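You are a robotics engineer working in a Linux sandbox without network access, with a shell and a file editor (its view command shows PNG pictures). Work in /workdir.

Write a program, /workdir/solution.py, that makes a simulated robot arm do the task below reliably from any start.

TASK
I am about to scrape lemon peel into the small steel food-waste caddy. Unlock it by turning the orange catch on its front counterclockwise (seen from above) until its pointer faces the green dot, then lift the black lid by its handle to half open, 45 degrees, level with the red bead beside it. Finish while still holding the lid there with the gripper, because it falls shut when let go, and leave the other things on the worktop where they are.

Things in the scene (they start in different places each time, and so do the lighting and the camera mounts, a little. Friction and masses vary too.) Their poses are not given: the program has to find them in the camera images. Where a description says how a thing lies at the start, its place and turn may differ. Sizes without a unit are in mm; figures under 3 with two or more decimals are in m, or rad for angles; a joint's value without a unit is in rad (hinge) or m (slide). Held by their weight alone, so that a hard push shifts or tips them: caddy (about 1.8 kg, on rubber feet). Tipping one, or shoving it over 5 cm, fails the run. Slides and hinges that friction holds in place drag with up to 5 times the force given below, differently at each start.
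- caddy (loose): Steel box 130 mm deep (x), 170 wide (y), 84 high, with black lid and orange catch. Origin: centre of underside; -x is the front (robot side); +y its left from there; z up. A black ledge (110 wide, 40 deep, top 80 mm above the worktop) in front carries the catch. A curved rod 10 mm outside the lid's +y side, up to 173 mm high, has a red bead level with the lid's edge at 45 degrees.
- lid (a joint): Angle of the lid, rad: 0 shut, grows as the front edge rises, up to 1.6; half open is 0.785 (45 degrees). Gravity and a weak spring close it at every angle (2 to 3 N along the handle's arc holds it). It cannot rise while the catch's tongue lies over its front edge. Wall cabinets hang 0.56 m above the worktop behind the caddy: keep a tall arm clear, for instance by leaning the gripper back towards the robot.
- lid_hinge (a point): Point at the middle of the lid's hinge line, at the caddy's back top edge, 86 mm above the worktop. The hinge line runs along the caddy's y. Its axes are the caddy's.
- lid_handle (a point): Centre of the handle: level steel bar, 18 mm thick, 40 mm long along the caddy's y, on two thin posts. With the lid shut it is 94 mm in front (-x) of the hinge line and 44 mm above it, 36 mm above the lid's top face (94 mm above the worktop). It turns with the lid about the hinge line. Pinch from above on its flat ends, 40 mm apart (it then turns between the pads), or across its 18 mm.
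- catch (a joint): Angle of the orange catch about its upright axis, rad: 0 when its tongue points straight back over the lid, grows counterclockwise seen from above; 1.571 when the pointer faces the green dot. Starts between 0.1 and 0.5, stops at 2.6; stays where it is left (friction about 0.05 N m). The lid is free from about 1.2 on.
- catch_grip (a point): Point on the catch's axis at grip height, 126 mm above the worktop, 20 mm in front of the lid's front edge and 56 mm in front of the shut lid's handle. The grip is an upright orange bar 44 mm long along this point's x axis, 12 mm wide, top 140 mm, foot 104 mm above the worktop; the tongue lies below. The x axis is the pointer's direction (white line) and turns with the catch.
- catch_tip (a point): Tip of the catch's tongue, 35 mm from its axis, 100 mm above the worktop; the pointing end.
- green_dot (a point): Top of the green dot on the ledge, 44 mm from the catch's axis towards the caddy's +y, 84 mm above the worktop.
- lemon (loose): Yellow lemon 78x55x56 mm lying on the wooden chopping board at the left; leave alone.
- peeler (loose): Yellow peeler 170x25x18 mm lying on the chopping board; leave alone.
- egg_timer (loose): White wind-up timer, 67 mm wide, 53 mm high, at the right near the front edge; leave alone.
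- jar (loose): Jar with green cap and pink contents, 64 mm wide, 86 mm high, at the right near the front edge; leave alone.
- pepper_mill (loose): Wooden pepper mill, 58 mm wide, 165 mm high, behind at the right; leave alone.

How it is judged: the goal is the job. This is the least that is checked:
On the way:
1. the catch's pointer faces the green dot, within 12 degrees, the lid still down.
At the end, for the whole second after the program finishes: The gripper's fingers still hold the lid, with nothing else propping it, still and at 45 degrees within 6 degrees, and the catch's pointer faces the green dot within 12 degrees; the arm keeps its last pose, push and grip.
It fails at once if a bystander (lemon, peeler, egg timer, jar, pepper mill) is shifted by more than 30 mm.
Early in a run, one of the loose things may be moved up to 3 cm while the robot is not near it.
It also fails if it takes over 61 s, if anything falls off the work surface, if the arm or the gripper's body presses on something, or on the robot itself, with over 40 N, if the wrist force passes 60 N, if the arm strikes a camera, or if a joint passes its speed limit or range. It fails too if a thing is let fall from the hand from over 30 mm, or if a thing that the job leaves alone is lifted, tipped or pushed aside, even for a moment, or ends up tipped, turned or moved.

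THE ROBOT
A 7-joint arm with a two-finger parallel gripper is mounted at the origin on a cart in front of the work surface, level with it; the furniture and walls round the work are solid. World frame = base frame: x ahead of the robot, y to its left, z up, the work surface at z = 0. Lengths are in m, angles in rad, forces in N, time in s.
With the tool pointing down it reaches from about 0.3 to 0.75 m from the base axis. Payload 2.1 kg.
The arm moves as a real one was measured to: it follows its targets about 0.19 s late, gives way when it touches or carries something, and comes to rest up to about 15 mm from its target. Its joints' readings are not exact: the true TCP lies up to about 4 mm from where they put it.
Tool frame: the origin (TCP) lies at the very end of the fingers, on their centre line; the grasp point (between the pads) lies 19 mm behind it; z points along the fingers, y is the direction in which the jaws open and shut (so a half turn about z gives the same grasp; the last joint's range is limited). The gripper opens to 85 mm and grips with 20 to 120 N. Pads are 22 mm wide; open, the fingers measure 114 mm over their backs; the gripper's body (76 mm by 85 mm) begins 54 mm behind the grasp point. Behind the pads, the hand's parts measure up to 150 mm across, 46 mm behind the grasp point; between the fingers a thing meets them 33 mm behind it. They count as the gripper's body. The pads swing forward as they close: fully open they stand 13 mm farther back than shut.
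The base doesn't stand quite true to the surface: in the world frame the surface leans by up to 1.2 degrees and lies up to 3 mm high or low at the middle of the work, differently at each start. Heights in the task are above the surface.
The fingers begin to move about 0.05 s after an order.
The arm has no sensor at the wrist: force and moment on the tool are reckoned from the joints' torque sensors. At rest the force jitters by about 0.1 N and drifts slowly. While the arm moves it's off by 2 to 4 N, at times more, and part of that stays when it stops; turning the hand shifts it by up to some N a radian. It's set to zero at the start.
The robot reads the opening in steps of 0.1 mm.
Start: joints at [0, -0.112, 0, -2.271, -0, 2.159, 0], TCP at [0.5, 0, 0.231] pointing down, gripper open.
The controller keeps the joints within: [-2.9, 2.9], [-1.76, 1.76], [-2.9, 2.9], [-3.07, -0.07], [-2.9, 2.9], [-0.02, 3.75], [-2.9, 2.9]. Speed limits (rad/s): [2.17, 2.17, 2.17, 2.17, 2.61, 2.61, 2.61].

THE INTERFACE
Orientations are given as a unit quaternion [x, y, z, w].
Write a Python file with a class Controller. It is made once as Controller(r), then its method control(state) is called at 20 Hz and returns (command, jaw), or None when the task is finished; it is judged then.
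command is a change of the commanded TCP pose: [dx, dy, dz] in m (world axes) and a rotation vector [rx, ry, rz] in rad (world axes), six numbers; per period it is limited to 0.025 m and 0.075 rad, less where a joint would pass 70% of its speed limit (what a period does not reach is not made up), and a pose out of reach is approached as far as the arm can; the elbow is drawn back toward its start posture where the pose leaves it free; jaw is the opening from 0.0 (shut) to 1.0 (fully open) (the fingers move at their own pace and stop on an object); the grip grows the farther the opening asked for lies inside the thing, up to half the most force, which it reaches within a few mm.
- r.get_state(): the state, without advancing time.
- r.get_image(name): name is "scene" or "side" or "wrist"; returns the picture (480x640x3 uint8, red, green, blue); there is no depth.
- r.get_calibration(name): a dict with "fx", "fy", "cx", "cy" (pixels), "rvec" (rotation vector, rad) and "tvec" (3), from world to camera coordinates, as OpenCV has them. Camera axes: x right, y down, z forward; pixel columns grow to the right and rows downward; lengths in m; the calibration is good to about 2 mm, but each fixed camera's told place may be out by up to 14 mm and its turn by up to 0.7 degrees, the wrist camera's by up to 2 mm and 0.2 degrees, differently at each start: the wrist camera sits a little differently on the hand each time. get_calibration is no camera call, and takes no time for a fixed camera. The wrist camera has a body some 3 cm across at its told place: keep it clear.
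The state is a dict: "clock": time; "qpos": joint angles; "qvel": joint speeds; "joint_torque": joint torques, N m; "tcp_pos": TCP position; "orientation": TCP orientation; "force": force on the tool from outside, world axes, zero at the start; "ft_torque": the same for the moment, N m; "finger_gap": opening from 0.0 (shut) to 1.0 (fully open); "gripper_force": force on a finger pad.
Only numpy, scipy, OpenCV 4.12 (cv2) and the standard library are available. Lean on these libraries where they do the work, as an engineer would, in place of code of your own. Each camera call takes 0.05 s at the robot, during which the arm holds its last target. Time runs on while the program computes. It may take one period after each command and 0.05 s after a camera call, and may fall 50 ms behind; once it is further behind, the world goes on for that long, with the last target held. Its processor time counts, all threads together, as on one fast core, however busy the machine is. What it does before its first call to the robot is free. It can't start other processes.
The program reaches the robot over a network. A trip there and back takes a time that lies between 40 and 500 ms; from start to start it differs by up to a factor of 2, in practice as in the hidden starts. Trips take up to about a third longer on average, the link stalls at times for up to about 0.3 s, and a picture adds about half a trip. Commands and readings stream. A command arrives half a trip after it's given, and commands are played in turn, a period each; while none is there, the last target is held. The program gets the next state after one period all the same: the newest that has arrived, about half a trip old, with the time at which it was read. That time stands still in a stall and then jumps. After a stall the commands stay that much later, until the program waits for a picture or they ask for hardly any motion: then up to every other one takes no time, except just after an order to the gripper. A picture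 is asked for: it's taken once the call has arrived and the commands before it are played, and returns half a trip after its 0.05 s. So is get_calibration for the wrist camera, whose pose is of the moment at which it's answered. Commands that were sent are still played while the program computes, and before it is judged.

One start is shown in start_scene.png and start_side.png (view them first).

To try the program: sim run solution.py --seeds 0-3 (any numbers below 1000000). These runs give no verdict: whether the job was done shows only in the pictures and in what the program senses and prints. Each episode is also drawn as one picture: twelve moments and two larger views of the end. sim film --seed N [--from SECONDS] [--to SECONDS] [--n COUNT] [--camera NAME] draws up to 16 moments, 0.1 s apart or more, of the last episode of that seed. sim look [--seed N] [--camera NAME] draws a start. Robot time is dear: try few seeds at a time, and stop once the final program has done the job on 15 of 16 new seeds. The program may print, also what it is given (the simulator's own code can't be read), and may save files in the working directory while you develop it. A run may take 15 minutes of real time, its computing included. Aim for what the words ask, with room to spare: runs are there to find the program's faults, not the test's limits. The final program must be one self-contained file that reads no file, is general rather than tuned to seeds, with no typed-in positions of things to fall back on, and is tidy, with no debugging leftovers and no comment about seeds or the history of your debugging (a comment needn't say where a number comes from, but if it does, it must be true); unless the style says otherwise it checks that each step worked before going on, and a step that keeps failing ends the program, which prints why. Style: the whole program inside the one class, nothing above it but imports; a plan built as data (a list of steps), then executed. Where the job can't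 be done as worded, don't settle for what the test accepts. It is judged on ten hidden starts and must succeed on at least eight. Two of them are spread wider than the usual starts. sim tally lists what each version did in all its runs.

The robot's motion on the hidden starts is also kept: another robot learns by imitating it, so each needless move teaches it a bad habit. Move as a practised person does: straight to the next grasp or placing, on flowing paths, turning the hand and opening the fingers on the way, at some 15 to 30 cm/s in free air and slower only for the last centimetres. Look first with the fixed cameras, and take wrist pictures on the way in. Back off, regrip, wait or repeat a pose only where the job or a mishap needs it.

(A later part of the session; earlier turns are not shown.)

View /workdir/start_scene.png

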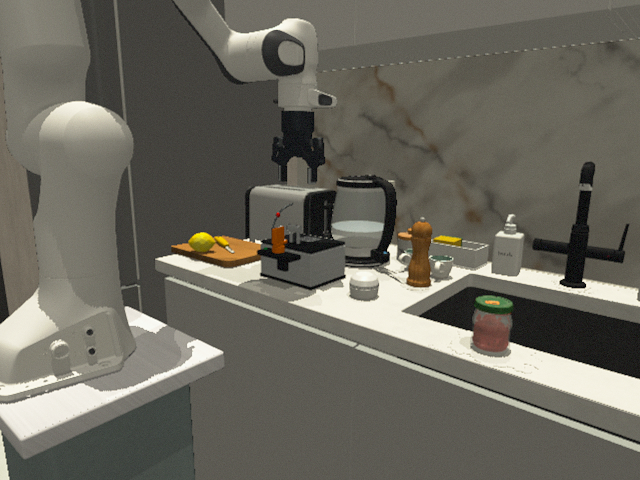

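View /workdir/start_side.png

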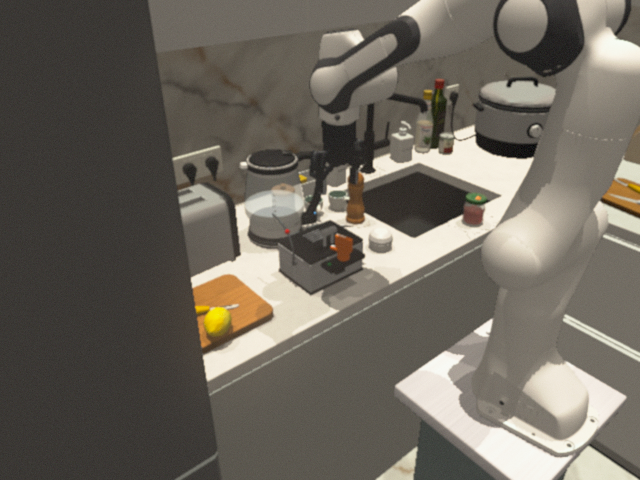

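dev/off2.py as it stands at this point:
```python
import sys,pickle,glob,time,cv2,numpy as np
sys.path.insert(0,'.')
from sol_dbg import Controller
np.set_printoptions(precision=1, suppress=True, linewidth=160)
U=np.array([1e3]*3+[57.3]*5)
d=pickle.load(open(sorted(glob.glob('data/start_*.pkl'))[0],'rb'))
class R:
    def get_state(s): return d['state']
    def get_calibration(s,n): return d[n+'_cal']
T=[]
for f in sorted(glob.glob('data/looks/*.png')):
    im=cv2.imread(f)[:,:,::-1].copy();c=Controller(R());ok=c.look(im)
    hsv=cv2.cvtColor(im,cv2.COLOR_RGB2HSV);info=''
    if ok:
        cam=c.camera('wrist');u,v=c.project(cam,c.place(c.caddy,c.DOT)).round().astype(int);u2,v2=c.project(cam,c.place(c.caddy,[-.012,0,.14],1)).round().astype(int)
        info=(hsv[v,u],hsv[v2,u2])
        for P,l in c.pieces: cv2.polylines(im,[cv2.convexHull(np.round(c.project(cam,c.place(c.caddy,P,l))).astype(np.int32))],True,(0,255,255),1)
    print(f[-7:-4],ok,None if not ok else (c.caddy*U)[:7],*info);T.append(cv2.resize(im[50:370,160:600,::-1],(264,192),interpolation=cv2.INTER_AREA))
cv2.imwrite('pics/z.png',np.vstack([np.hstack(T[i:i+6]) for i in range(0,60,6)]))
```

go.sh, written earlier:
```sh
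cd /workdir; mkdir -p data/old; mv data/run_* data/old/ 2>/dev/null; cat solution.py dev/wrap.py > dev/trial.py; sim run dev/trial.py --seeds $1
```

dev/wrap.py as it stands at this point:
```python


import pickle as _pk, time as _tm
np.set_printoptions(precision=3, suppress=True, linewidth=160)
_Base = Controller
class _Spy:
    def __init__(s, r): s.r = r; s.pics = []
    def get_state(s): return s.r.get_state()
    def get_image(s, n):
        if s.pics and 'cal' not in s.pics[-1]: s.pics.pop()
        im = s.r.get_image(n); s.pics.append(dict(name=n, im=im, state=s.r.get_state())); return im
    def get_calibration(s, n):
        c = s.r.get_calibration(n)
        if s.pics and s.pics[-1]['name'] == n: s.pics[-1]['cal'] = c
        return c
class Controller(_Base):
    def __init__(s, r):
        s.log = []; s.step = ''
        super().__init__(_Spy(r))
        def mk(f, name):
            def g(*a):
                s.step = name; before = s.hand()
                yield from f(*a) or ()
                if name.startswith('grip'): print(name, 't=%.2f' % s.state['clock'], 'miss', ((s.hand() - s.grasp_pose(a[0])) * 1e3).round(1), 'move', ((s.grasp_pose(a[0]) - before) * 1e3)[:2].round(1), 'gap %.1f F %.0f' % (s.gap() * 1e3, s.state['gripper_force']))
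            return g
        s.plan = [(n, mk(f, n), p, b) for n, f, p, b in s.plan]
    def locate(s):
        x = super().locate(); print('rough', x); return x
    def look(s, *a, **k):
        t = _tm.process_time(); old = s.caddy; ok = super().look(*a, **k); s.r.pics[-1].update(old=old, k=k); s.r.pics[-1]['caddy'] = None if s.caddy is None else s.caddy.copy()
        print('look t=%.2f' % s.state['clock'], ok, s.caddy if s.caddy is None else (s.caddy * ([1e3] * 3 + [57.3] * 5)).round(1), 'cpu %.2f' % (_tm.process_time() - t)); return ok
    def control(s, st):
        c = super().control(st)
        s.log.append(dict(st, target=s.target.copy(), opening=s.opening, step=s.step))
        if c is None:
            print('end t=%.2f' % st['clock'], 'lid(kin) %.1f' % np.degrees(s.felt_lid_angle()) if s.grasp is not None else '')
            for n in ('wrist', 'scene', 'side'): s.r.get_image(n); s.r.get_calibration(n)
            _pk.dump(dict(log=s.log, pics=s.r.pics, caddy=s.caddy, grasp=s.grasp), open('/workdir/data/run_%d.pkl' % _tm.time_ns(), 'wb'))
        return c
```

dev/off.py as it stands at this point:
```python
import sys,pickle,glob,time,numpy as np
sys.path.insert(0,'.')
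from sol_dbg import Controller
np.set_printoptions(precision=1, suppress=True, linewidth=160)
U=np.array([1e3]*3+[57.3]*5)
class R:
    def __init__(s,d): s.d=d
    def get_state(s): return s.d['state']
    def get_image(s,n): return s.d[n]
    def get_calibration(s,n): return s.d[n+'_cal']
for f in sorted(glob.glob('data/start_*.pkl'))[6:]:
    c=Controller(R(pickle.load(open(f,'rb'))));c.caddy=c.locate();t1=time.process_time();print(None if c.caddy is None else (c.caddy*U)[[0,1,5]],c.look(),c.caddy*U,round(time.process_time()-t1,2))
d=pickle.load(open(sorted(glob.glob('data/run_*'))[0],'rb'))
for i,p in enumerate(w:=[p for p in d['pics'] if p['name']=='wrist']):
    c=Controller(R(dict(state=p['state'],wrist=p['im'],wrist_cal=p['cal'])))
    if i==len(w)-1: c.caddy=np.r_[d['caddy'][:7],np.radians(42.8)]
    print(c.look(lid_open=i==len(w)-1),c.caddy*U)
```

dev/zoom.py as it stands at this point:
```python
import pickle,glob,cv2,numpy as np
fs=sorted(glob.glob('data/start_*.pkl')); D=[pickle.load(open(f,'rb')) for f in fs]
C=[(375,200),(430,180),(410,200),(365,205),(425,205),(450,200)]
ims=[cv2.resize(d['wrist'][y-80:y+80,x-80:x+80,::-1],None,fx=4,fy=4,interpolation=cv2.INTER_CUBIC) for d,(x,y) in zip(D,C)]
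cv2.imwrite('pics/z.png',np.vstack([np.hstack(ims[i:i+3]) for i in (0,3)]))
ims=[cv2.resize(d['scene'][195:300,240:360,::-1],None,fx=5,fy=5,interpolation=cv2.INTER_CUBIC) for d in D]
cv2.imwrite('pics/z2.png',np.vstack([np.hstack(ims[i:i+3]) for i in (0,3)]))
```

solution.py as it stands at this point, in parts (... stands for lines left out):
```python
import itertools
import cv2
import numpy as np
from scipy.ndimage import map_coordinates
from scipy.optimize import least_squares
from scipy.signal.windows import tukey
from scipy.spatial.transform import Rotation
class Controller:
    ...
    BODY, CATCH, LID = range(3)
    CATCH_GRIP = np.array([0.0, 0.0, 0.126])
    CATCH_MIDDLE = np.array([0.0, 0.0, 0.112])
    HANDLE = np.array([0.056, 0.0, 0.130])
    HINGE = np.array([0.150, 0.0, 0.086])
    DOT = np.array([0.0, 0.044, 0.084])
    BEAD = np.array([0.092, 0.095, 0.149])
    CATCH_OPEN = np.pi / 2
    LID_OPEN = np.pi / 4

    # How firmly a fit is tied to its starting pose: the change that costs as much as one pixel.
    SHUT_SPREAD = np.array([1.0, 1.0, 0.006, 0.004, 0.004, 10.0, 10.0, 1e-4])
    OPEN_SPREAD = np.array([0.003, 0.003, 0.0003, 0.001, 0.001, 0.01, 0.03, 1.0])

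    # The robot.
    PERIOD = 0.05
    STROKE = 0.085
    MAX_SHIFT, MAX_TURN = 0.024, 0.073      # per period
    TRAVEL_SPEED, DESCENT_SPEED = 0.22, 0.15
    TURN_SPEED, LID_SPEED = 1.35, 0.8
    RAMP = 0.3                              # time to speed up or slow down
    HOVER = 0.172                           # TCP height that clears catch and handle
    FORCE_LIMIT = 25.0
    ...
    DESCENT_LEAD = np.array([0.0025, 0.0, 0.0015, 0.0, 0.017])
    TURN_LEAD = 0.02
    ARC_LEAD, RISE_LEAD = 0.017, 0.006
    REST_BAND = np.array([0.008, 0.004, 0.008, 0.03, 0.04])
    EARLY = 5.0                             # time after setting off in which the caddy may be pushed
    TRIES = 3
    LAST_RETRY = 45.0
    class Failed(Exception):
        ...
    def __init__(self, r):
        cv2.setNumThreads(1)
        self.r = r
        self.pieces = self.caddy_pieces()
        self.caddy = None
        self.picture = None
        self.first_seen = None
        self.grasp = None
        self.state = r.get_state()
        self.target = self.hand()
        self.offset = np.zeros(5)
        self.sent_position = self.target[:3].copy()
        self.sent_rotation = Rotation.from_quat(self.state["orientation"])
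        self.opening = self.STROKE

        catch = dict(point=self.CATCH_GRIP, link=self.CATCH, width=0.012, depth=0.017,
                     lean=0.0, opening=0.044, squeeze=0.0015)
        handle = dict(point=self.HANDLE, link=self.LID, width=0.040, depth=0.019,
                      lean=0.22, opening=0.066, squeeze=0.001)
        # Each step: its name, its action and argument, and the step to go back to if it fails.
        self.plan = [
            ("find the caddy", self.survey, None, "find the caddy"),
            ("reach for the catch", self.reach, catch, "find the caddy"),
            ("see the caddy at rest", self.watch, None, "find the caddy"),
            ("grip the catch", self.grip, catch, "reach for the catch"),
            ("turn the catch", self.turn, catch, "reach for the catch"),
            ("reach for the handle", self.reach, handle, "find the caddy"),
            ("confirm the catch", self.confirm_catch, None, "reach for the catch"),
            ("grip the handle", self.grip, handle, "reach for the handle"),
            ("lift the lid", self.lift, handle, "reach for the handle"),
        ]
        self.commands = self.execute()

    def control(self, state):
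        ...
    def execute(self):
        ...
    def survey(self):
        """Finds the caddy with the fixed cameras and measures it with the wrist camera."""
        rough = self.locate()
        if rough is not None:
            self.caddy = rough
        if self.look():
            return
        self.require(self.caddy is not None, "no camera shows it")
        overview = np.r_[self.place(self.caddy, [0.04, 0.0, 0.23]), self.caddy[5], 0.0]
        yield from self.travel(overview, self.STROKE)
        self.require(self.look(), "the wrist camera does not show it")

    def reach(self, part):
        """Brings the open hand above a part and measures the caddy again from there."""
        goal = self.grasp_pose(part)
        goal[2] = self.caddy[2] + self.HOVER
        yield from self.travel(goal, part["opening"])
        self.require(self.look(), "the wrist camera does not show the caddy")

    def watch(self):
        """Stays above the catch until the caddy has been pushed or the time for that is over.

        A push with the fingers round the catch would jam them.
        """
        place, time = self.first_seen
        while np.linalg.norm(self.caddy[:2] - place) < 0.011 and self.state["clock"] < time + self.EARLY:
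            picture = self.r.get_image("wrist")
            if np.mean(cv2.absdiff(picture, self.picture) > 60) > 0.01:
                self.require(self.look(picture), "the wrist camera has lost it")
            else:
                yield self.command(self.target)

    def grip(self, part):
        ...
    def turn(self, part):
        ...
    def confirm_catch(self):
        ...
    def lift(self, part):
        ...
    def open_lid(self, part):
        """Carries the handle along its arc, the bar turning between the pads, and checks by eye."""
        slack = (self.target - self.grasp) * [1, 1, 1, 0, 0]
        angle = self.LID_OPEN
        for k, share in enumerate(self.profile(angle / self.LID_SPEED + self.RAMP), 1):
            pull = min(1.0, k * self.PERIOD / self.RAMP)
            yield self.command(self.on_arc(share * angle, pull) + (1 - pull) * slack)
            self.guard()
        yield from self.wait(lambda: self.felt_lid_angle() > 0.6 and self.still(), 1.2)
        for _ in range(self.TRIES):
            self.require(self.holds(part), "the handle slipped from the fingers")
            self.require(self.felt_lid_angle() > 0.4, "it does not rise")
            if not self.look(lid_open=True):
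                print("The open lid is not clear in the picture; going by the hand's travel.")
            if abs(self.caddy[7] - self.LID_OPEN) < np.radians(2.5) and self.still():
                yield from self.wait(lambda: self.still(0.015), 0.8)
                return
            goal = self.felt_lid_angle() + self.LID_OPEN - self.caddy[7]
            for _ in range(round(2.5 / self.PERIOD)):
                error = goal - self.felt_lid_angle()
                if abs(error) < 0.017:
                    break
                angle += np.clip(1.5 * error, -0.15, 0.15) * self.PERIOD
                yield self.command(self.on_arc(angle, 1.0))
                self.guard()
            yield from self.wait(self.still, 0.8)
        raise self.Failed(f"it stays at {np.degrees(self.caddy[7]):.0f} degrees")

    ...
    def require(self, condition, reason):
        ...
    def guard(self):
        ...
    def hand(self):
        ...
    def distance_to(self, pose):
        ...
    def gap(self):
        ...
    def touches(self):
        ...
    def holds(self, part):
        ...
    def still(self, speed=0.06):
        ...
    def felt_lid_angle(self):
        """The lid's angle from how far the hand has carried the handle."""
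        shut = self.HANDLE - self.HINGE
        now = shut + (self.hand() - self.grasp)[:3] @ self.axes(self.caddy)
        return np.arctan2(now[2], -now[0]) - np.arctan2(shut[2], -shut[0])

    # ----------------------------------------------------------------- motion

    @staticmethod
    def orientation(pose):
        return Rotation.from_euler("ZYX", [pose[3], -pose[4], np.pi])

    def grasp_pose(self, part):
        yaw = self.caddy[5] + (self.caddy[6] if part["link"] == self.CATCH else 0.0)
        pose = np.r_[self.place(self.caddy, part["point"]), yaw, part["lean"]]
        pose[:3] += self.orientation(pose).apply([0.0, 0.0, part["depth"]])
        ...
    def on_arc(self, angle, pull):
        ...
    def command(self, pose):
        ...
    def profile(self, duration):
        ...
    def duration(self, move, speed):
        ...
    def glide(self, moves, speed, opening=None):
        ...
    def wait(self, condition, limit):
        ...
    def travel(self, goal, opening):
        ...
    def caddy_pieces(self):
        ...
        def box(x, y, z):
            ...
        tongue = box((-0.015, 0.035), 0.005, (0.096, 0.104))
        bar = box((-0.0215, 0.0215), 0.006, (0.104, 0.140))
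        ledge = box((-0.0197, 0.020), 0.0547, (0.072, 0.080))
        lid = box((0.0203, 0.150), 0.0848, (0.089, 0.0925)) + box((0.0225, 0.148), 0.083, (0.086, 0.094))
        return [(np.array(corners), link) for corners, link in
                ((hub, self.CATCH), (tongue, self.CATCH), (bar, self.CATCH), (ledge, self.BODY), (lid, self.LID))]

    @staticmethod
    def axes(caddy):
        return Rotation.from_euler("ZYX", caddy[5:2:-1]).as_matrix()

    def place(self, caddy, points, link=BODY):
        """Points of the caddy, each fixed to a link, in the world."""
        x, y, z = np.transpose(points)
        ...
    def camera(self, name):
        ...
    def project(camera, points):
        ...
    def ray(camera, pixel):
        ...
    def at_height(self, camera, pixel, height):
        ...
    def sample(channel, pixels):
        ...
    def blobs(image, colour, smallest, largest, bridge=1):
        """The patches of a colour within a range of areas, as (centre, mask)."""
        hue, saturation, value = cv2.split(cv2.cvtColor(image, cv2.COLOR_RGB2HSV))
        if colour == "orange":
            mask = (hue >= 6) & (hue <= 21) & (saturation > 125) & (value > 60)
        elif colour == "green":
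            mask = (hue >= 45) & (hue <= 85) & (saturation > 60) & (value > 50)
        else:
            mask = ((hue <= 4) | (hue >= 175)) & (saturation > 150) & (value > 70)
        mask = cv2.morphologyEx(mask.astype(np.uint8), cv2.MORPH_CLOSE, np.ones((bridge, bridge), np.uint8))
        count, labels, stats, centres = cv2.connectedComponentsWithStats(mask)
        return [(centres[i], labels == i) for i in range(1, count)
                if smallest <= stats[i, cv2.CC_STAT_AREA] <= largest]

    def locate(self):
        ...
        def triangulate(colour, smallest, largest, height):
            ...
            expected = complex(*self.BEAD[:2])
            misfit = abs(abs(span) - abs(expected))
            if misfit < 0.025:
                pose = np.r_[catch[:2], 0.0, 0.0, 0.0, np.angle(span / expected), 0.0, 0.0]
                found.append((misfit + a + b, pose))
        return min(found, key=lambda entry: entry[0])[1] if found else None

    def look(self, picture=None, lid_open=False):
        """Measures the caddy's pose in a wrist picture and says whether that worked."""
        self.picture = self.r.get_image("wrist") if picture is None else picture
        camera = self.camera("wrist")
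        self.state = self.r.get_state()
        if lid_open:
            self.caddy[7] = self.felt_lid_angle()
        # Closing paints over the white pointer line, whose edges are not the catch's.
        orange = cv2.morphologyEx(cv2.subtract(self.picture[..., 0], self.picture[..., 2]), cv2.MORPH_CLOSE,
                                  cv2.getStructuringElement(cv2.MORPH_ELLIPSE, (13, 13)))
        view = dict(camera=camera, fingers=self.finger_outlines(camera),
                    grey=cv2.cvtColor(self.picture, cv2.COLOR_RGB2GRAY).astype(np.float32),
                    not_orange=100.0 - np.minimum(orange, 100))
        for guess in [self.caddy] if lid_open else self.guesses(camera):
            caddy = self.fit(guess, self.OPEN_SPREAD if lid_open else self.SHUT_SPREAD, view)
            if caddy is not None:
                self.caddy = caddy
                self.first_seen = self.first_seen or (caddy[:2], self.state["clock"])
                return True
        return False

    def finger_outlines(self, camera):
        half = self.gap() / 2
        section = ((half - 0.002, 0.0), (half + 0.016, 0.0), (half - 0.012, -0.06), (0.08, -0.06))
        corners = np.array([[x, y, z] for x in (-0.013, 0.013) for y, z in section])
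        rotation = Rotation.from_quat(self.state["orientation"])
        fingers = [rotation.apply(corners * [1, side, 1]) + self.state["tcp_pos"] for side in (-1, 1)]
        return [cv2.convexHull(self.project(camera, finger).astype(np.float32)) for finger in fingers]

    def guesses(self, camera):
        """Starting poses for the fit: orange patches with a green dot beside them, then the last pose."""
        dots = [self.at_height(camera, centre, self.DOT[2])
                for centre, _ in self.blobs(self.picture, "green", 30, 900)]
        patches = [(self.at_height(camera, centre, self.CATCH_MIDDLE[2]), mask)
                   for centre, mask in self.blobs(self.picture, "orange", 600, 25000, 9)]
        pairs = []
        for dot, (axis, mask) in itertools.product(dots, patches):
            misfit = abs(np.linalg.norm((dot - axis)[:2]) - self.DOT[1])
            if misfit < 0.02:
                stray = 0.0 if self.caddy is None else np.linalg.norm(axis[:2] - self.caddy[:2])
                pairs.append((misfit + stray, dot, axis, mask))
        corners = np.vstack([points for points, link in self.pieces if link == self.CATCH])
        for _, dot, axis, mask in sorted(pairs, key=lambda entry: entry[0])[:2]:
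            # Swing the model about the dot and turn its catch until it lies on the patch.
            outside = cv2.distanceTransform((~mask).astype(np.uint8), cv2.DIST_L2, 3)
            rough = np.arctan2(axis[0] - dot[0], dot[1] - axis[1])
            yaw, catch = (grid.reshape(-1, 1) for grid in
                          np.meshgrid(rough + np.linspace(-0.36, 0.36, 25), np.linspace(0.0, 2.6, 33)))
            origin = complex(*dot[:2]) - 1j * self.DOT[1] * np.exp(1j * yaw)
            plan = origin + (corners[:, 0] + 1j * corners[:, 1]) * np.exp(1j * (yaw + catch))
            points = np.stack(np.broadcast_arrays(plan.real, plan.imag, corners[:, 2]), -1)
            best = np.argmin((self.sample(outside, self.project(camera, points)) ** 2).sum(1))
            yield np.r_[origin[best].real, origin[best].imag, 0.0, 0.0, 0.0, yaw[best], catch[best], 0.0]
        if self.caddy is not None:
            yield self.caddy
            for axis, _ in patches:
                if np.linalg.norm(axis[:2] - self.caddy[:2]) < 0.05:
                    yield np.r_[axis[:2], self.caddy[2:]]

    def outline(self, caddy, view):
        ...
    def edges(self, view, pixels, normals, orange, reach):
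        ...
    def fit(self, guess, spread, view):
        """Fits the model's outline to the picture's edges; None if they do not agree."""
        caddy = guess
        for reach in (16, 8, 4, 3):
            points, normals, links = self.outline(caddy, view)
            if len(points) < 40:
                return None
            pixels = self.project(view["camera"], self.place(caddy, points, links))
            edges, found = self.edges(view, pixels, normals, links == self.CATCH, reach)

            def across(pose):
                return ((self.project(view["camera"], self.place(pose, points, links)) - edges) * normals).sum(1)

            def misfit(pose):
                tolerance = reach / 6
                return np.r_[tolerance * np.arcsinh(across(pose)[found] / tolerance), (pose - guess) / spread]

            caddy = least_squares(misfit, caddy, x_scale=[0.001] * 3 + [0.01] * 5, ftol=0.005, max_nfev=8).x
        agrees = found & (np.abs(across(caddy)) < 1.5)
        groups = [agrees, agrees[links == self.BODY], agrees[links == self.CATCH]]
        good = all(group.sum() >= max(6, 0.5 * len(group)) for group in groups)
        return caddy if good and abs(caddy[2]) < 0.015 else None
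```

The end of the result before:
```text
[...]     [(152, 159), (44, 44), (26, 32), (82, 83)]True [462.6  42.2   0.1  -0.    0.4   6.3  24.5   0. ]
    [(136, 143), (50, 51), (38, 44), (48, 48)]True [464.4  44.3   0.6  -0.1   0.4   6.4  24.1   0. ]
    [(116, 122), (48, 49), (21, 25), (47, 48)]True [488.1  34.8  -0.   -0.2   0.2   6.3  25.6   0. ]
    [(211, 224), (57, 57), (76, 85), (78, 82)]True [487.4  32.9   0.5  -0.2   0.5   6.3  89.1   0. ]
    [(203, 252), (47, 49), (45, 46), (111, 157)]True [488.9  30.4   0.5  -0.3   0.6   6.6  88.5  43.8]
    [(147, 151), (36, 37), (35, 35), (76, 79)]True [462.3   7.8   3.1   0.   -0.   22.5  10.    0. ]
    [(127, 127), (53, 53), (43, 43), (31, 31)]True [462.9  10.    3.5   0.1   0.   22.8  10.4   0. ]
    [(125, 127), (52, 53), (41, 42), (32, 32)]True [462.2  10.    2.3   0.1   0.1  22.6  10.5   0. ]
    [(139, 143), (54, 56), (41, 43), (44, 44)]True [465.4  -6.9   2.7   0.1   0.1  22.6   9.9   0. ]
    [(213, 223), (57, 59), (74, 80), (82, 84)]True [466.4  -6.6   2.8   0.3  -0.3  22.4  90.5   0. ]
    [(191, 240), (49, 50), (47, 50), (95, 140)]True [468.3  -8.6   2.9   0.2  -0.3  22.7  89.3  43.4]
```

```bash
cd /workdir; python3 - <<'E'
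s=open('solution.py').read()
def rep(a,b):
    global s
    assert s.count(a)==1,a
    s=s.replace(a,b)
a=s.index("    @staticmethod\n    def blobs"); b=s.index("        count, labels")
s=s[:a]+'''    def blobs(self, image, colour, smallest, largest, bridge=1):
        """The patches of a colour within a range of areas, as (centre, mask)."""
        first, last, palest = self.COLOURS[colour]
        hue, saturation, value = cv2.split(cv2.cvtColor(image, cv2.COLOR_RGB2HSV))
        mask = ((hue.astype(np.int16) - first) % 180 <= last - first) & (saturation > palest) & (value > 60)
        mask = cv2.morphologyEx(mask.astype(np.uint8), cv2.MORPH_CLOSE, np.ones((bridge, bridge), np.uint8))
'''+s[b:]
rep("""    # How firmly""","""    # First hue, last hue and least saturation, on OpenCV's scales.
    COLOURS = {"orange": (6, 20, 150), "pale orange": (6, 22, 115), "green": (45, 85, 60), "red": (-5, 4, 150)}
    # How firmly""")
rep("""                   for centre, mask in self.blobs(self.picture, "orange", 600, 25000, 9)]""","""                   for colour in ("pale orange", "orange")
                   for centre, mask in self.blobs(self.picture, colour, 600, 25000, 7)]""")
rep("key=lambda entry: entry[0])[:2]:","key=lambda entry: entry[0])[:3]:")
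open('solution.py','w').write(s)
w=open('dev/wrap.py').read()
w=w.replace("""            for n in ('wrist', 'scene', 'side')""","""            q0 = st['tcp_pos'].copy(); t0 = st['clock']
            while s.r.get_state()['clock'] < t0 + 1.0: s.r.get_calibration('wrist')
            if s.grasp is not None: s.look(lid_open=True); print('drift mm', ((s.state['tcp_pos'] - q0) * 1e3).round(2), 'F', round(s.state['gripper_force']))
            for n in ('scene', 'side')""")
open('dev/wrap.py','w').write(w)
E
sed -i 's/from sol_dbg import/from solution import/' dev/off2.py dev/off.py; export OMP_NUM_THREADS=1; python3 dev/off2.py | cut -c1-62 | awk '/False/ || /^(108|121|137|135)/'; python3 dev/off.py 2>&1 | head -12 | grep -c "] True"; bash dev/go.sh 106-108 | grep -v -e printed; sim run dev/trial.py --seeds 121 | grep -v printed;  sim run dev/trial.py --seeds 129-130 | grep -v printed
```

```text
108 True [436.   78.2   0.    0.5  -0.3 -19.5   9. ] [ 63 123 
121 True [476.5 122.1   0.1   0.1   0.  -29.   12.2] [ 14 242 
135 True [435.5  52.5  -4.1  -0.8   0.3   2.8   8. ] [ 54 100 
137 True [453.1  43.2  -2.8  -0.3   0.1  29.1  18.4] [ 66 142 
12
seed 106: ran (14.32 s, 0.37 s of it while the program computed)
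  peaks (forces smoothed over 0.04 s; joint_speed as a share of its limit): {'wrist_N': 6.56, 'joint_speed': 0.55}
    rough None
    look t=0.38 True [485.2 -39.9  -0.2  -0.3  -0.3  46.4  26.4   0. ] cpu 0.22
    look t=2.53 True [484.4 -39.6  -0.7  -0.1  -0.2  46.8  26.7   0. ] cpu 0.12
    look t=3.84 True [509.8 -48.   -0.5  -0.2  -0.1  46.6  21.7   0. ] cpu 0.12
    grip the catch t=5.19 miss [-1.  -2.9 -1.  15.4  4. ] move [27.7 -9.4] gap 11.5 F 41
    look t=9.02 True [511.3 -46.7  -0.5  -0.1  -0.9  46.5  89.5   0. ] cpu 0.21
    grip the handle t=10.18 miss [-3.3 -3.3 -2.2 -5.6 -3.4] move [-1.3  1.7] gap 39.5 F 17
    look t=11.80 True [513.3 -47.3  -0.5  -0.2  -0.9  46.6  88.6  44.5] cpu 0.07
    Done: catch at 89 degrees, lid held at 45 degrees.
    end t=11.62 lid(kin) 46.2
    look t=12.78 True [513.2 -47.5  -0.5  -0.2  -0.9  46.7  88.7  44.6] cpu 0.07
    drift mm [0.62 0.63 0.37] F 21
seed 107: ran (14.47 s, 0.3 s of it while the program computed)
  peaks (forces smoothed over 0.04 s; joint_speed as a share of its limit): {'wrist_N': 6.74, 'joint_speed': 0.67}
    rough [ 0.488  0.023  0.     0.     0.    -0.789  0.     0.   ]
    look t=0.39 True [470.8  16.1  -0.9  -0.5  -0.  -43.7  12.7  -0. ] cpu 0.41
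    look t=1.75 True [472.3  18.2  -0.5  -0.3  -0.1 -43.6  12.8   0. ] cpu 0.11
    look t=3.98 True [460.5  -5.8  -0.7  -0.5   0.1 -43.7  16.3   0. ] cpu 0.18
    grip the catch t=5.35 miss [ -1.5   2.6  -0.1 -15.9   0.1] move [ -7.9 -20.8] gap 11.5 F 42
    look t=9.27 True [460.5  -6.9  -1.3  -0.6  -0.4 -43.9  89.4   0. ] cpu 0.07
    grip the handle t=10.31 miss [-2.   2.2 -1.6  6.9 -1. ] move [ 5.8 -3. ] gap 39.5 F 11
    look t=11.93 True [459.9  -9.   -1.4  -0.7  -0.4 -43.5  88.8  45.4] cpu 0.09
    Done: catch at 89 degrees, lid held at 45 degrees.
    end t=11.76 lid(kin) 47.0
    look t=12.93 True [459.5  -8.8  -1.4  -0.7  -0.4 -43.6  88.7  45.5] cpu 0.08
    drift mm [ 0.82 -0.84  0.44] F 22
seed 108: ran (13.83 s, 0.39 s of it while the program computed)
  peaks (forces smoothed over 0.04 s; joint_speed as a share of its limit): {'wrist_N': 6.34, 'joint_speed': 0.65}
    rough [ 0.433  0.092  0.     0.     0.    -0.447  0.     0.   ]
    look t=0.44 True [436.   78.2   0.1   0.5  -0.3 -19.5   8.9   0. ] cpu 0.38
    look t=1.98 True [437.7  80.1  -1.2   0.2   0.  -19.6   8.2   0. ] cpu 0.18
    look t=2.63 True [417.1  68.4  -1.    0.2   0.  -19.6   7.7   0. ] cpu 0.11
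    grip the catch t=3.93 miss [-0.9  0.2  0.9 12.2  5.1] move [-19.9  -5.1] gap 11.3 F 42
    look t=8.09 True [418.3  65.7  -0.6   0.3  -1.  -19.1  88.9   0. ] cpu 0.27
    grip the handle t=9.44 miss [-2.   1.2 -0.6  6.8 -0.9] move [ 6.4 -2.7] gap 39.4 F 22
    look t=11.26 True [418.7  63.9  -0.7   0.3  -1.  -19.1  88.9  45.4] cpu 0.06
    Done: catch at 89 degrees, lid held at 45 degrees.
    end t=10.99 lid(kin) 47.0
    look t=12.23 True [418.8  63.8  -0.7   0.3  -1.  -19.1  89.   45.3] cpu 0.06
    drift mm [ 0.61 -0.23  0.25] F 23
seed 106 drawn, picture: /workdir/pics/film_58_106.png
seed 107 drawn, picture: /workdir/pics/film_58_107.png
seed 108 drawn, picture: /workdir/pics/film_58_108.png
3 run
seed 121: ran (13.17 s, 0.25 s of it while the program computed)
  peaks (forces smoothed over 0.04 s; joint_speed as a share of its limit): {'wrist_N': 6.08, 'joint_speed': 0.66}
    rough [ 0.488  0.134  0.     0.     0.    -0.547  0.     0.   ]
    look t=0.40 True [476.4 122.1   0.1   0.1   0.1 -29.   12.2   0. ] cpu 0.11
    look t=2.23 True [480.7 137.7   0.7  -0.    0.1 -29.   11.1   0. ] cpu 0.12
    grip the catch t=3.53 miss [-0.7  0.  -0.7  5.  -1.4] move [ 6.8 18.4] gap 11.5 F 42
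    look t=7.66 True [481.2 136.4   0.9  -0.1  -0.2 -28.8  89.5   0. ] cpu 0.25
    grip the handle t=8.85 miss [-1.  -0.5 -1.8  6.2  0. ] move [5.9 2.2] gap 39.4 F 22
    look t=10.56 True [480.8 134.5   0.7  -0.2  -0.2 -28.7  88.8  44.7] cpu 0.12
    Done: catch at 89 degrees, lid held at 45 degrees.
    end t=10.35 lid(kin) 46.2
    look t=11.62 True [480.8 134.5   0.6  -0.2  -0.2 -28.8  88.8  44.7] cpu 0.07
    drift mm [ 0.75 -0.46  0.34] F 22
seed 121 drawn, picture: /workdir/pics/film_59_121.png
1 run
seed 129: ran (14.56 s, 0.36 s of it while the program computed)
  peaks (forces smoothed over 0.04 s; joint_speed as a share of its limit): {'wrist_N': 7.45, 'joint_speed': 0.54}
    rough [ 0.447 -0.126  0.     0.     0.     0.105  0.     0.   ]
    look t=0.45 True [ 459.  -125.6    0.1   -0.2   -0.4    6.1   22.2    0. ] cpu 1.07
    look t=2.04 True [ 456.7 -123.5   -1.5    0.2   -0.2    6.9   23.8    0. ] cpu 0.30
    look t=2.33 True [ 456.5 -123.8   -1.5    0.2   -0.3    6.8   23.8    0. ] cpu 0.07
    look t=4.04 True [ 436.4 -115.1   -2.2    0.2   -0.1    6.6   23.9    0. ] cpu 0.12
    grip the catch t=5.35 miss [-1.8  0.5  0.7 -5.2 -1.1] move [-20.2   6.4] gap 11.5 F 40
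    look t=9.24 True [ 439.3 -115.2   -2.2    0.2   -1.1    6.7   89.8    0. ] cpu 0.09
    grip the handle t=10.34 miss [-2.6  0.5 -1.5 -2.8 -3.9] move [ 1.  -3.2] gap 39.4 F 22
    look t=12.01 True [ 440.8 -117.4   -2.1    0.2   -1.2    6.9   89.4   44.9] cpu 0.13
    Done: catch at 89 degrees, lid held at 45 degrees.
    end t=11.84 lid(kin) 46.1
    look t=13.00 True [ 440.6 -117.4   -2.     0.2   -1.2    6.9   89.    45. ] cpu 0.12
    drift mm [0.56 0.06 0.23] F 22
seed 130: ran (13.35 s, 0.64 s of it while the program computed)
  peaks (forces smoothed over 0.04 s; joint_speed as a share of its limit): {'wrist_N': 9.7, 'joint_speed': 0.67}
    rough [ 0.445 -0.072  0.     0.     0.    -0.796  0.     0.   ]
    look t=0.69 True [459.4 -74.9   2.   -0.1  -0.  -43.7  16.7   0. ] cpu 0.11
    look t=2.03 True [ 471.  -100.4    1.    -0.     0.   -43.8   39.     0. ] cpu 0.41
    grip the catch t=3.54 miss [ -1.1  -0.4  -0.4 -14.    2. ] move [ 11.4 -25.4] gap 11.5 F 42
    look t=7.92 True [ 470.3 -102.1    0.8   -0.    -0.2  -43.7   89.2    0. ] cpu 0.09
    grip the handle t=9.07 miss [-3.   2.1 -1.8  5.  -4.2] move [ 6.2 -5.1] gap 39.4 F 22
    look t=10.75 True [ 470.2 -103.4    0.7   -0.1   -0.1  -43.7   88.5   44. ] cpu 0.08
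    Done: catch at 89 degrees, lid held at 44 degrees.
    end t=10.57 lid(kin) 45.3
    look t=11.74 True [ 470.1 -103.3    0.7   -0.1   -0.1  -43.7   88.7   44. ] cpu 0.12
    drift mm [ 0.39 -0.41  0.22] F 22
seed 129 drawn, picture: /workdir/pics/film_61_129.png
seed 130 drawn, picture: /workdir/pics/film_61_130.png
2 run
```

```bash
cd /workdir; cat > dev/show.py <<'E'
exec(open('dev/off.py').read().split('for f in')[0])
import cv2
T=[]
for f in sorted(glob.glob('data/run_*')):
  d=pickle.load(open(f,'rb'))
  w=[p for p in d['pics'] if p['name']=='wrist' and 'old' in p and not p['k']]
  p=w[-2]
  c=Controller(R(dict(state=p['state'],wrist=p['im'],wrist_cal=p['cal'])));c.caddy=p['old'];cam=c.camera('wrist');c.picture=p['im']
  print([(g*U)[[0,1,5,6]] for g in c.guesses(cam)]);print(c.look(),c.caddy*U,(w[0]['caddy']*U)[6])
  big=cv2.resize(p['im'],None,fx=3,fy=3)
  for P,l in c.pieces: cv2.polylines(big,[cv2.convexHull(np.round(c.project(cam,c.place(c.caddy,P,l))*3+1).astype(np.int32))],True,(0,255,255),1)
  for h in c.finger_outlines(cam): cv2.polylines(big,[np.round(h*3).astype(np.int32)],True,(255,255,0),1)
  T.append(big[500:1150,750:1390,::-1])
cv2.imwrite('pics/z.png',np.vstack([np.hstack(T[i:i+3]) for i in (0,3)]))
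E
python3 dev/show.py
```

View /workdir/pics/z.png

View /workdir/pics/film_58_106.png

```text
[array([416.8,  68.3, -19.8,   9.3]), array([416.7,  68.3, -20. ,   9.3]), array([437.7,  80.1, -19.6,   8.2]), array([416.6,  67.6, -19.6,   8.2]), array([416.4,  67.6, -19.6,   8.2])]
True [417.1  68.4  -1.    0.2   0.  -19.6   7.7   0. ] 8.924237221688037
[array([509. , -48.9,  45.5,  18.6]), array([509.6, -48.3,  46.6,  18.6]), array([484.4, -39.6,  46.8,  26.7]), array([508.4, -50.9,  46.8,  26.7]), array([508.6, -50.4,  46.8,  26.7])]
True [509.8 -48.   -0.5  -0.2  -0.1  46.6  21.7   0. ] 26.365228370301935
[array([461.3,  -5.9, -42.3,  23.3]), array([460.5,  -5.1, -43.8,  23.3]), array([472.3,  18.2, -43.6,  12.8]), array([458.9,  -3. , -43.6,  12.8]), array([458.7,  -2.9, -43.6,  12.8])]
True [460.5  -5.8  -0.7  -0.5   0.1 -43.7  16.3   0. ] 12.721303841356013
[array([481.7, 137.9, -28.4,   9.3]), array([481.6, 137.9, -28.4,   9.3]), array([476.4, 122.1, -29. ,  12.2]), array([482.5, 136.7, -29. ,  12.2]), array([482.5, 136.7, -29. ,  12.2])]
True [480.7 137.7   0.7  -0.    0.1 -29.   11.1   0. ] 12.215726314463234
[array([ 471.5, -100. ,  -44.5,   27.9]), array([ 471.6, -100.1,  -44.3,   27.9]), array([459.4, -74.9, -43.7,  16.7]), array([468.1, -97.9, -43.7,  16.7]), array([468. , -97.8, -43.7,  16.7])]
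True [ 471.  -100.4    1.    -0.     0.   -43.8   39.     0. ] 16.710605607680776
[array([ 435.9, -116.2,    6.4,   23.3]), array([ 435.8, -116.3,    6.2,   23.3]), array([ 456.5, -123.8,    6.8,   23.8]), array([ 437.1, -116.1,    6.8,   23.8]), array([ 437.2, -116.1,    6.8,   23.8])]
True [ 436.4 -115.1   -2.2    0.2   -0.1    6.6   23.9    0. ] 22.223336927704953
```

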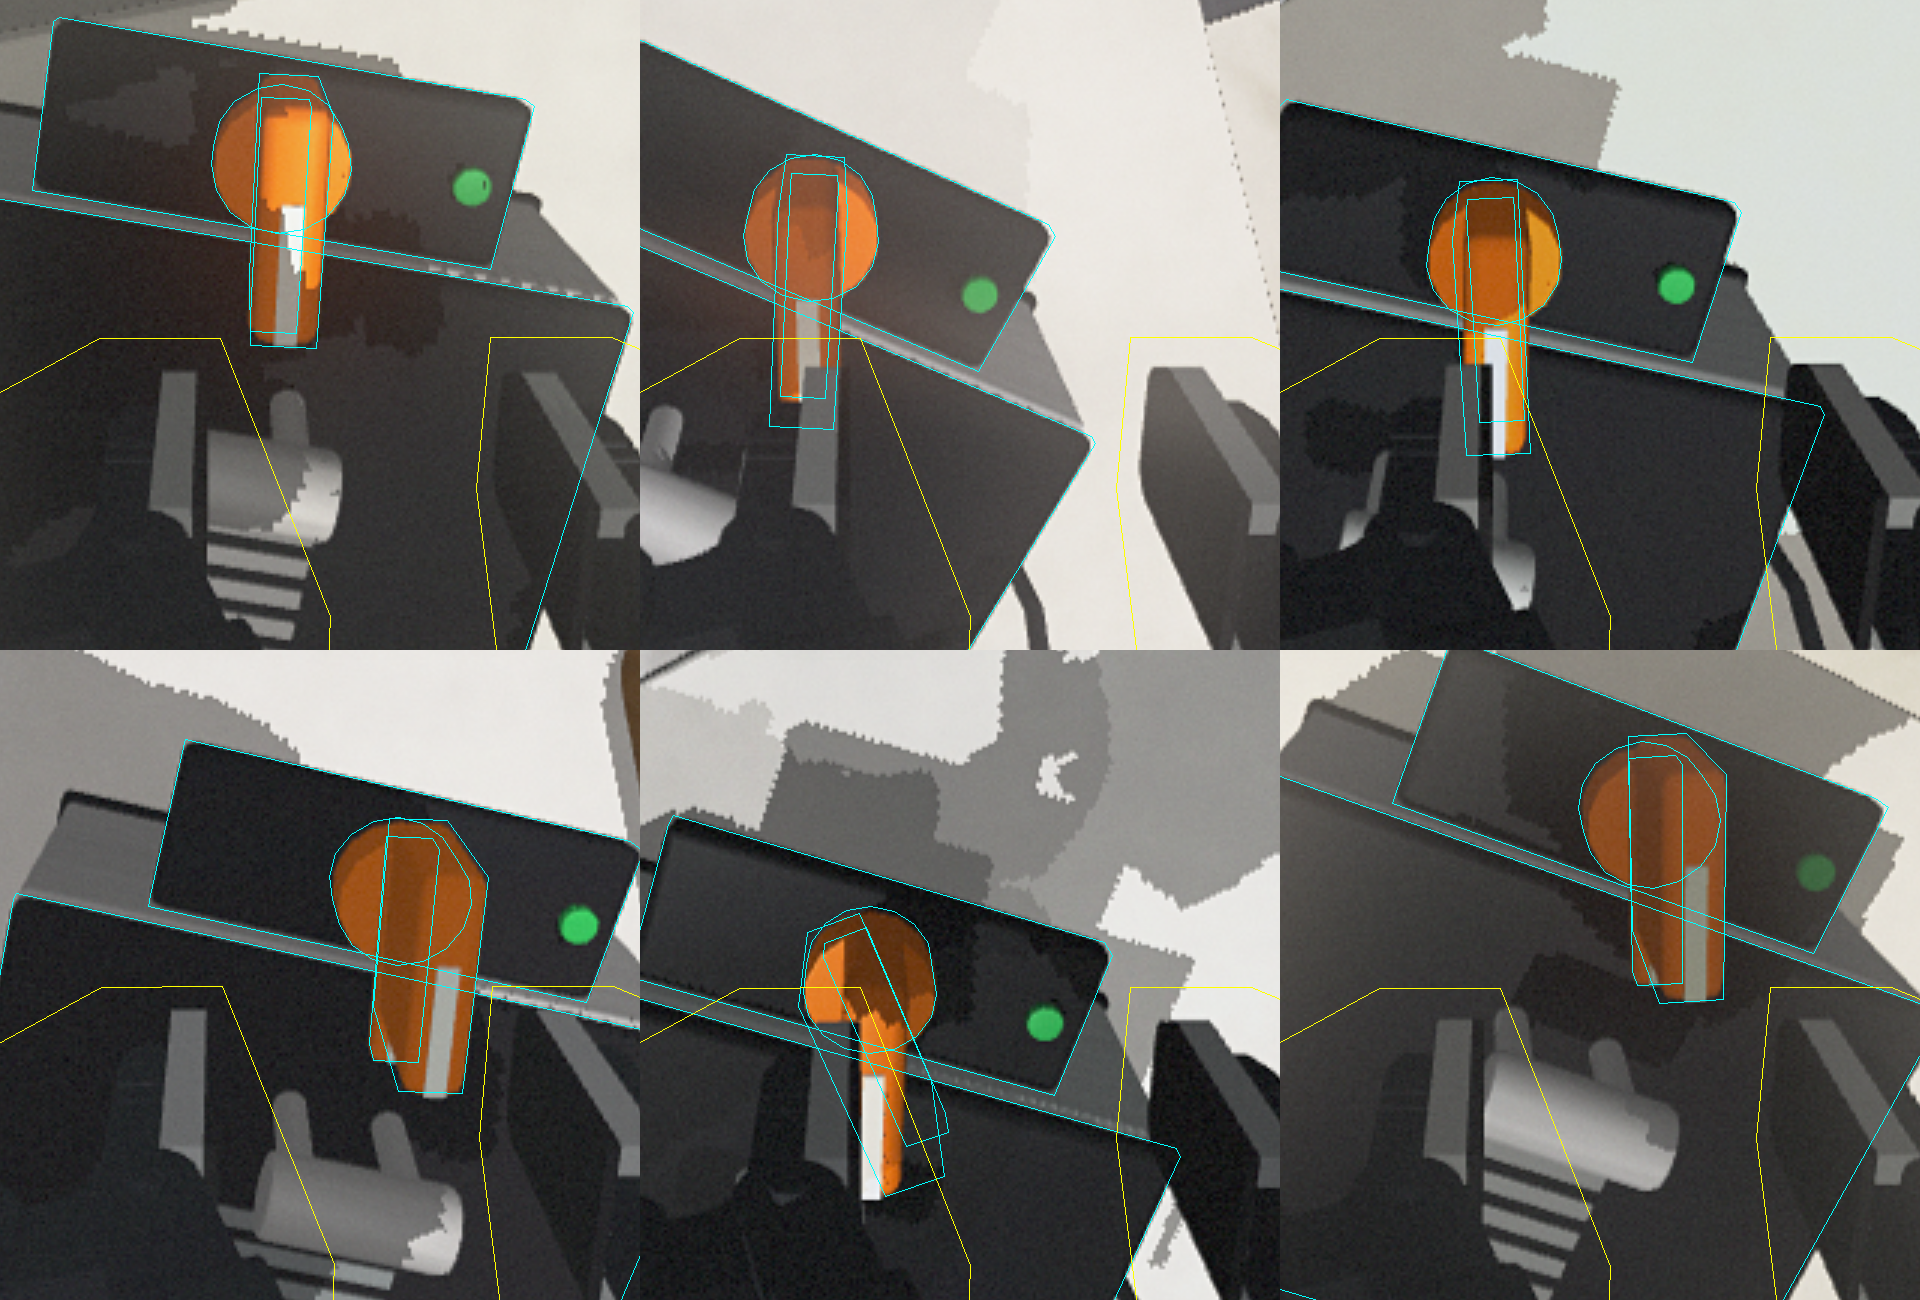

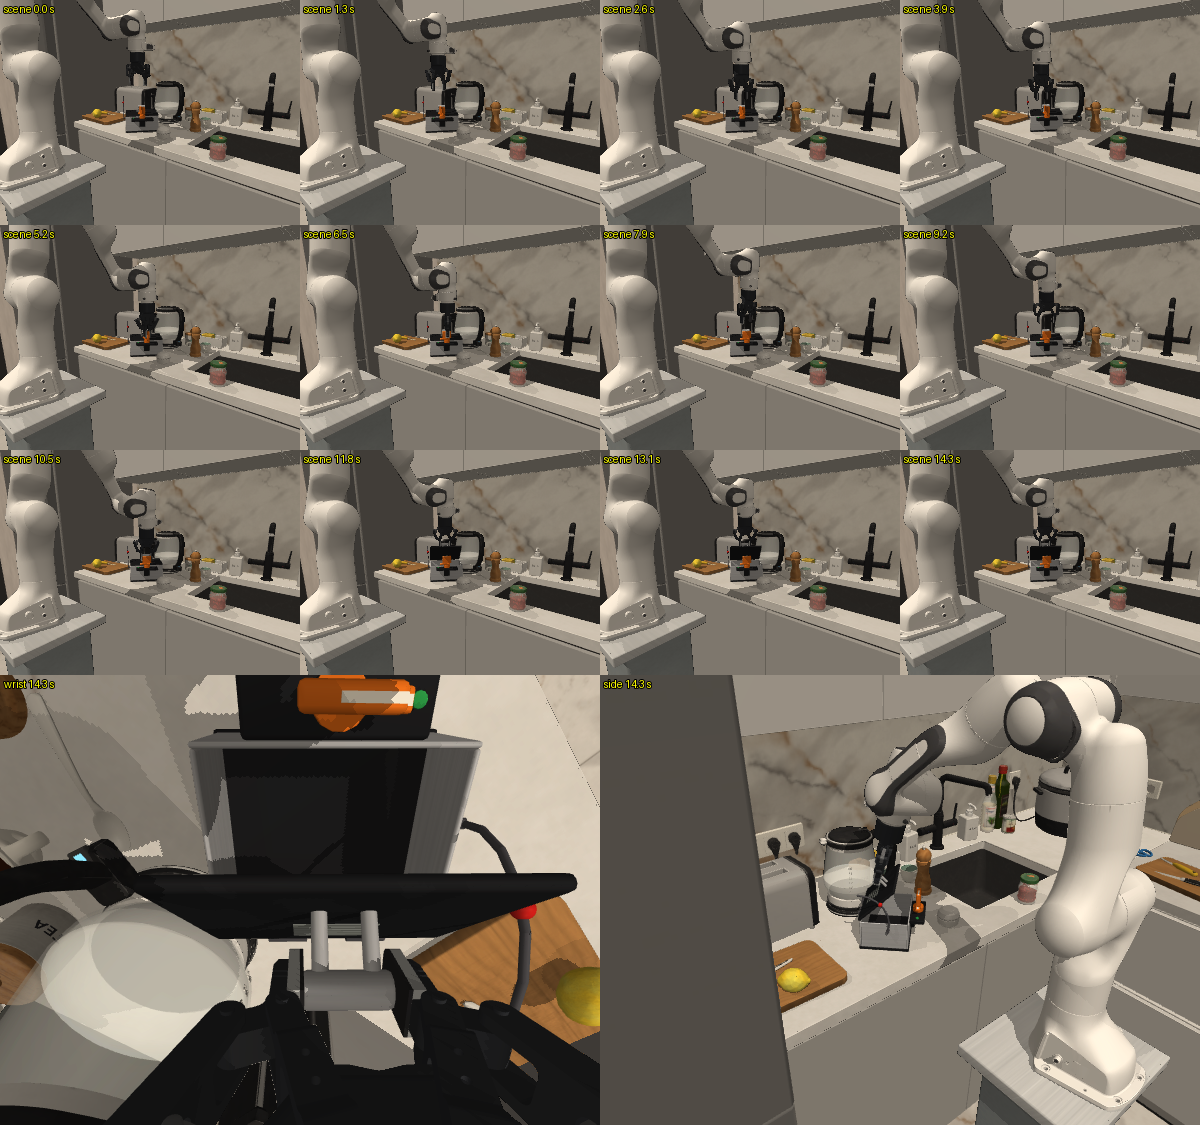

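```bash
cd /workdir; python3 - <<'E'
s=open('solution.py').read()
def rep(a,b,n=1):
    global s
    assert s.count(a)==n,a
    s=s.replace(a,b)
a=s.index("    # How firmly"); b=s.index("\n    # The robot.")
s=s[:a]+'''    # What a wrist picture is to measure: the change of each pose entry that costs the fit one pixel.
    # "place" keeps the known catch angle, since a finger can hide the pointer from right above it.
    SPREADS = {"catch": np.array([1.0, 1.0, 0.006, 0.004, 0.004, 10.0, 10.0, 1e-4]),
               "place": np.array([1.0, 1.0, 0.006, 0.004, 0.004, 10.0, 0.005, 1e-4]),
               "lid": np.array([0.003, 0.003, 0.0003, 0.001, 0.001, 0.01, 0.03, 1.0])}
'''+s[b:]
rep("opening=0.044, squeeze=0.0015)","opening=0.044, squeeze=0.0015, measure=\"place\")")
rep("opening=0.066, squeeze=0.001)","opening=0.066, squeeze=0.001, measure=\"catch\")")
rep("        if self.look():","        if self.look(\"catch\"):")
rep('self.require(self.look(), "the wrist camera does not show it")','self.require(self.look("catch"), "the wrist camera does not show it")')
rep('self.require(self.look(), "the wrist camera does not show the caddy")','self.require(self.look(part["measure"]), "the wrist camera does not show the caddy")')
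rep("self.look(picture)","self.look(\"place\", picture)")
rep("self.look(lid_open=True)","self.look(\"lid\")")
rep("def look(self, picture=None, lid_open=False):","def look(self, measure, picture=None):")
rep("""        if lid_open:
""","""        if measure == "lid":
""")
rep("""        for guess in [self.caddy] if lid_open else self.guesses(camera):
            caddy = self.fit(guess, self.OPEN_SPREAD if lid_open else self.SHUT_SPREAD, view)
""","""        catch_angles = np.linspace(0.0, 2.6, 33) if measure == "catch" else [self.caddy[6]]
        for guess in [self.caddy] if measure == "lid" else self.guesses(camera, catch_angles):
            caddy = self.fit(guess, self.SPREADS[measure], view)
""")
rep("def guesses(self, camera):","def guesses(self, camera, catch_angles):")
rep("np.linspace(-0.36, 0.36, 25), np.linspace(0.0, 2.6, 33)))","np.linspace(-0.36, 0.36, 25), catch_angles))")
open('solution.py','w').write(s)
open('dev/sol_dbg.py','w').write(s.replace("        good = all(group","        print('   ',[(int(g.sum()),len(g)) for g in groups],end='')\n        good = all(group"))
w=open('dev/wrap.py').read().replace("s.look(lid_open=True)","s.look('lid')").replace("old=old, k=k","old=old, k=k, m=a[0]")
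open('dev/wrap.py','w').write(w)
E
cat > dev/off5.py <<'E'
exec(open('dev/off.py').read().split('for f in')[0].replace('from solution','from sol_dbg'))
for f in sorted(glob.glob('data/run_*')):
  d=pickle.load(open(f,'rb'))
  w=[p for p in d['pics'] if p['name']=='wrist' and 'old' in p and not p['k']]
  p=w[-2]
  c=Controller(R(dict(state=p['state'],wrist=p['im'],wrist_cal=p['cal'])));c.caddy=p['old']
  print(c.look('place'),c.caddy*U)
E
python3 dev/off5.py
cat > dev/inject.py <<'E'


_W = Controller
class Controller(_W):
    n_look = 0; n_turn = 0; n_grip = 0; n_open = 0
    ARC_LEAD = 0.004
    def look(s, *a):
        s.n_look += 1
        if s.n_look == 1: print('INJECT blind'); return False
        return super().look(*a)
    def turn(s, part):
        s.n_turn += 1
        if s.n_turn == 1: print('INJECT short turn'); s.CATCH_OPEN = 1.25
        yield from super().turn(part)
        s.CATCH_OPEN = np.pi / 2
    def open_lid(s, part):
        s.n_open += 1
        yield from super().open_lid(part)
        if s.n_open == 1: print('INJECT lift failure'); raise s.Failed('injected')
E
cat solution.py dev/wrap.py dev/inject.py > dev/inj.py; sim run dev/inj.py --seeds 4
```

```text
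    [(146, 163), (55, 58), (43, 49)]True [417.2  68.4  -1.    0.3   0.  -19.6   8.2   0. ]
    [(138, 146), (52, 54), (24, 25)]True [509.9 -48.   -0.5  -0.2  -0.1  46.7  26.7   0. ]
    [(137, 139), (54, 55), (32, 32)]True [460.5  -5.8  -0.6  -0.6   0.1 -43.7  12.8   0. ]
    [(125, 130), (48, 48), (52, 57)]True [480.6 137.7   0.7  -0.    0.2 -29.1  12.1   0. ]
    [(98, 107), (46, 48), (15, 21)]True [ 471.1 -100.4    0.9    0.     0.   -43.7   16.7    0. ]
    [(144, 165), (50, 51), (49, 58)]True [ 436.4 -115.1   -2.2    0.2   -0.1    6.6   23.9    0. ]
seed 4: ran (28.33 s, 0.25 s of it while the program computed)
  peaks (forces smoothed over 0.04 s; joint_speed as a share of its limit): {'wrist_N': 7.84, 'joint_speed': 0.57}
  printed:
    rough [0.475 0.064 0.    0.    0.    0.215 0.    0.   ]
    INJECT blind
    look t=1.23 True [482.2  51.5   0.8  -0.2   0.3  13.4   9.6   0. ] cpu 0.13
    look t=2.44 True [481.5  53.3   1.7   0.    0.1  13.5   9.5   0. ] cpu 0.10
    look t=2.93 True [499.7  44.8   1.1  -0.1   0.1  13.4   9.5   0. ] cpu 0.08
    grip the catch t=4.19 miss [-0.3  0.8 -1.  -9.7  1.9] move [18.7 -8.2] gap 11.5 F 42
    INJECT short turn
    look t=8.38 True [500.2  44.3   0.8  -0.4   0.3  13.   72.3   0. ] cpu 0.11
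    Could not confirm the catch: it points -18 degrees off the dot.
    look t=10.20 True [498.6  42.2   2.6  -0.3   0.9  12.9  72.3   0. ] cpu 0.09
    grip the catch t=11.32 miss [-0.4  1.4 -0.9 -8.  12.4] move [-7.8 -2.7] gap 11.5 F 43
    look t=14.48 True [499.8  44.5   0.9  -0.3   0.3  12.9  89.7   0. ] cpu 0.11
    grip the handle t=15.63 miss [-1.6  0.  -1.5  9.2 -0.6] move [2.3 2.6] gap 39.7 F 13
    look t=17.38 True [501.2  43.1   1.   -0.4   0.4  13.1  89.7  37.6] cpu 0.09
    look t=18.66 True [501.9  42.9   1.1  -0.4   0.4  13.1  89.1  44.2] cpu 0.09
    INJECT lift failure
    Could not lift the lid: injected.
    look t=21.68 True [499.6  43.9   0.6  -0.3   0.5  13.1  89.9   0. ] cpu 0.12
    grip the handle t=22.82 miss [-1.8  0.5 -2.2 -5.  -2. ] move [-3.8 -2.8] gap 39.4 F 23
    look t=24.50 True [501.   43.    1.   -0.3   0.5  13.2  89.7  37.7] cpu 0.08
    look t=25.77 True [501.8  42.8   1.3  -0.4   0.5  13.2  89.4  44.2] cpu 0.08
    Done: catch at 89 degrees, lid held at 44 degrees.
    end t=25.61 lid(kin) 45.5
    look t=26.79 True [501.2  42.6   1.2  -0.4   0.5  13.2  89.3  44.8] cpu 0.07
    drift mm [1.31 0.28 0.5 ] F 24
seed 4 drawn, picture: /workdir/pics/film_62_4.png
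1 run
```

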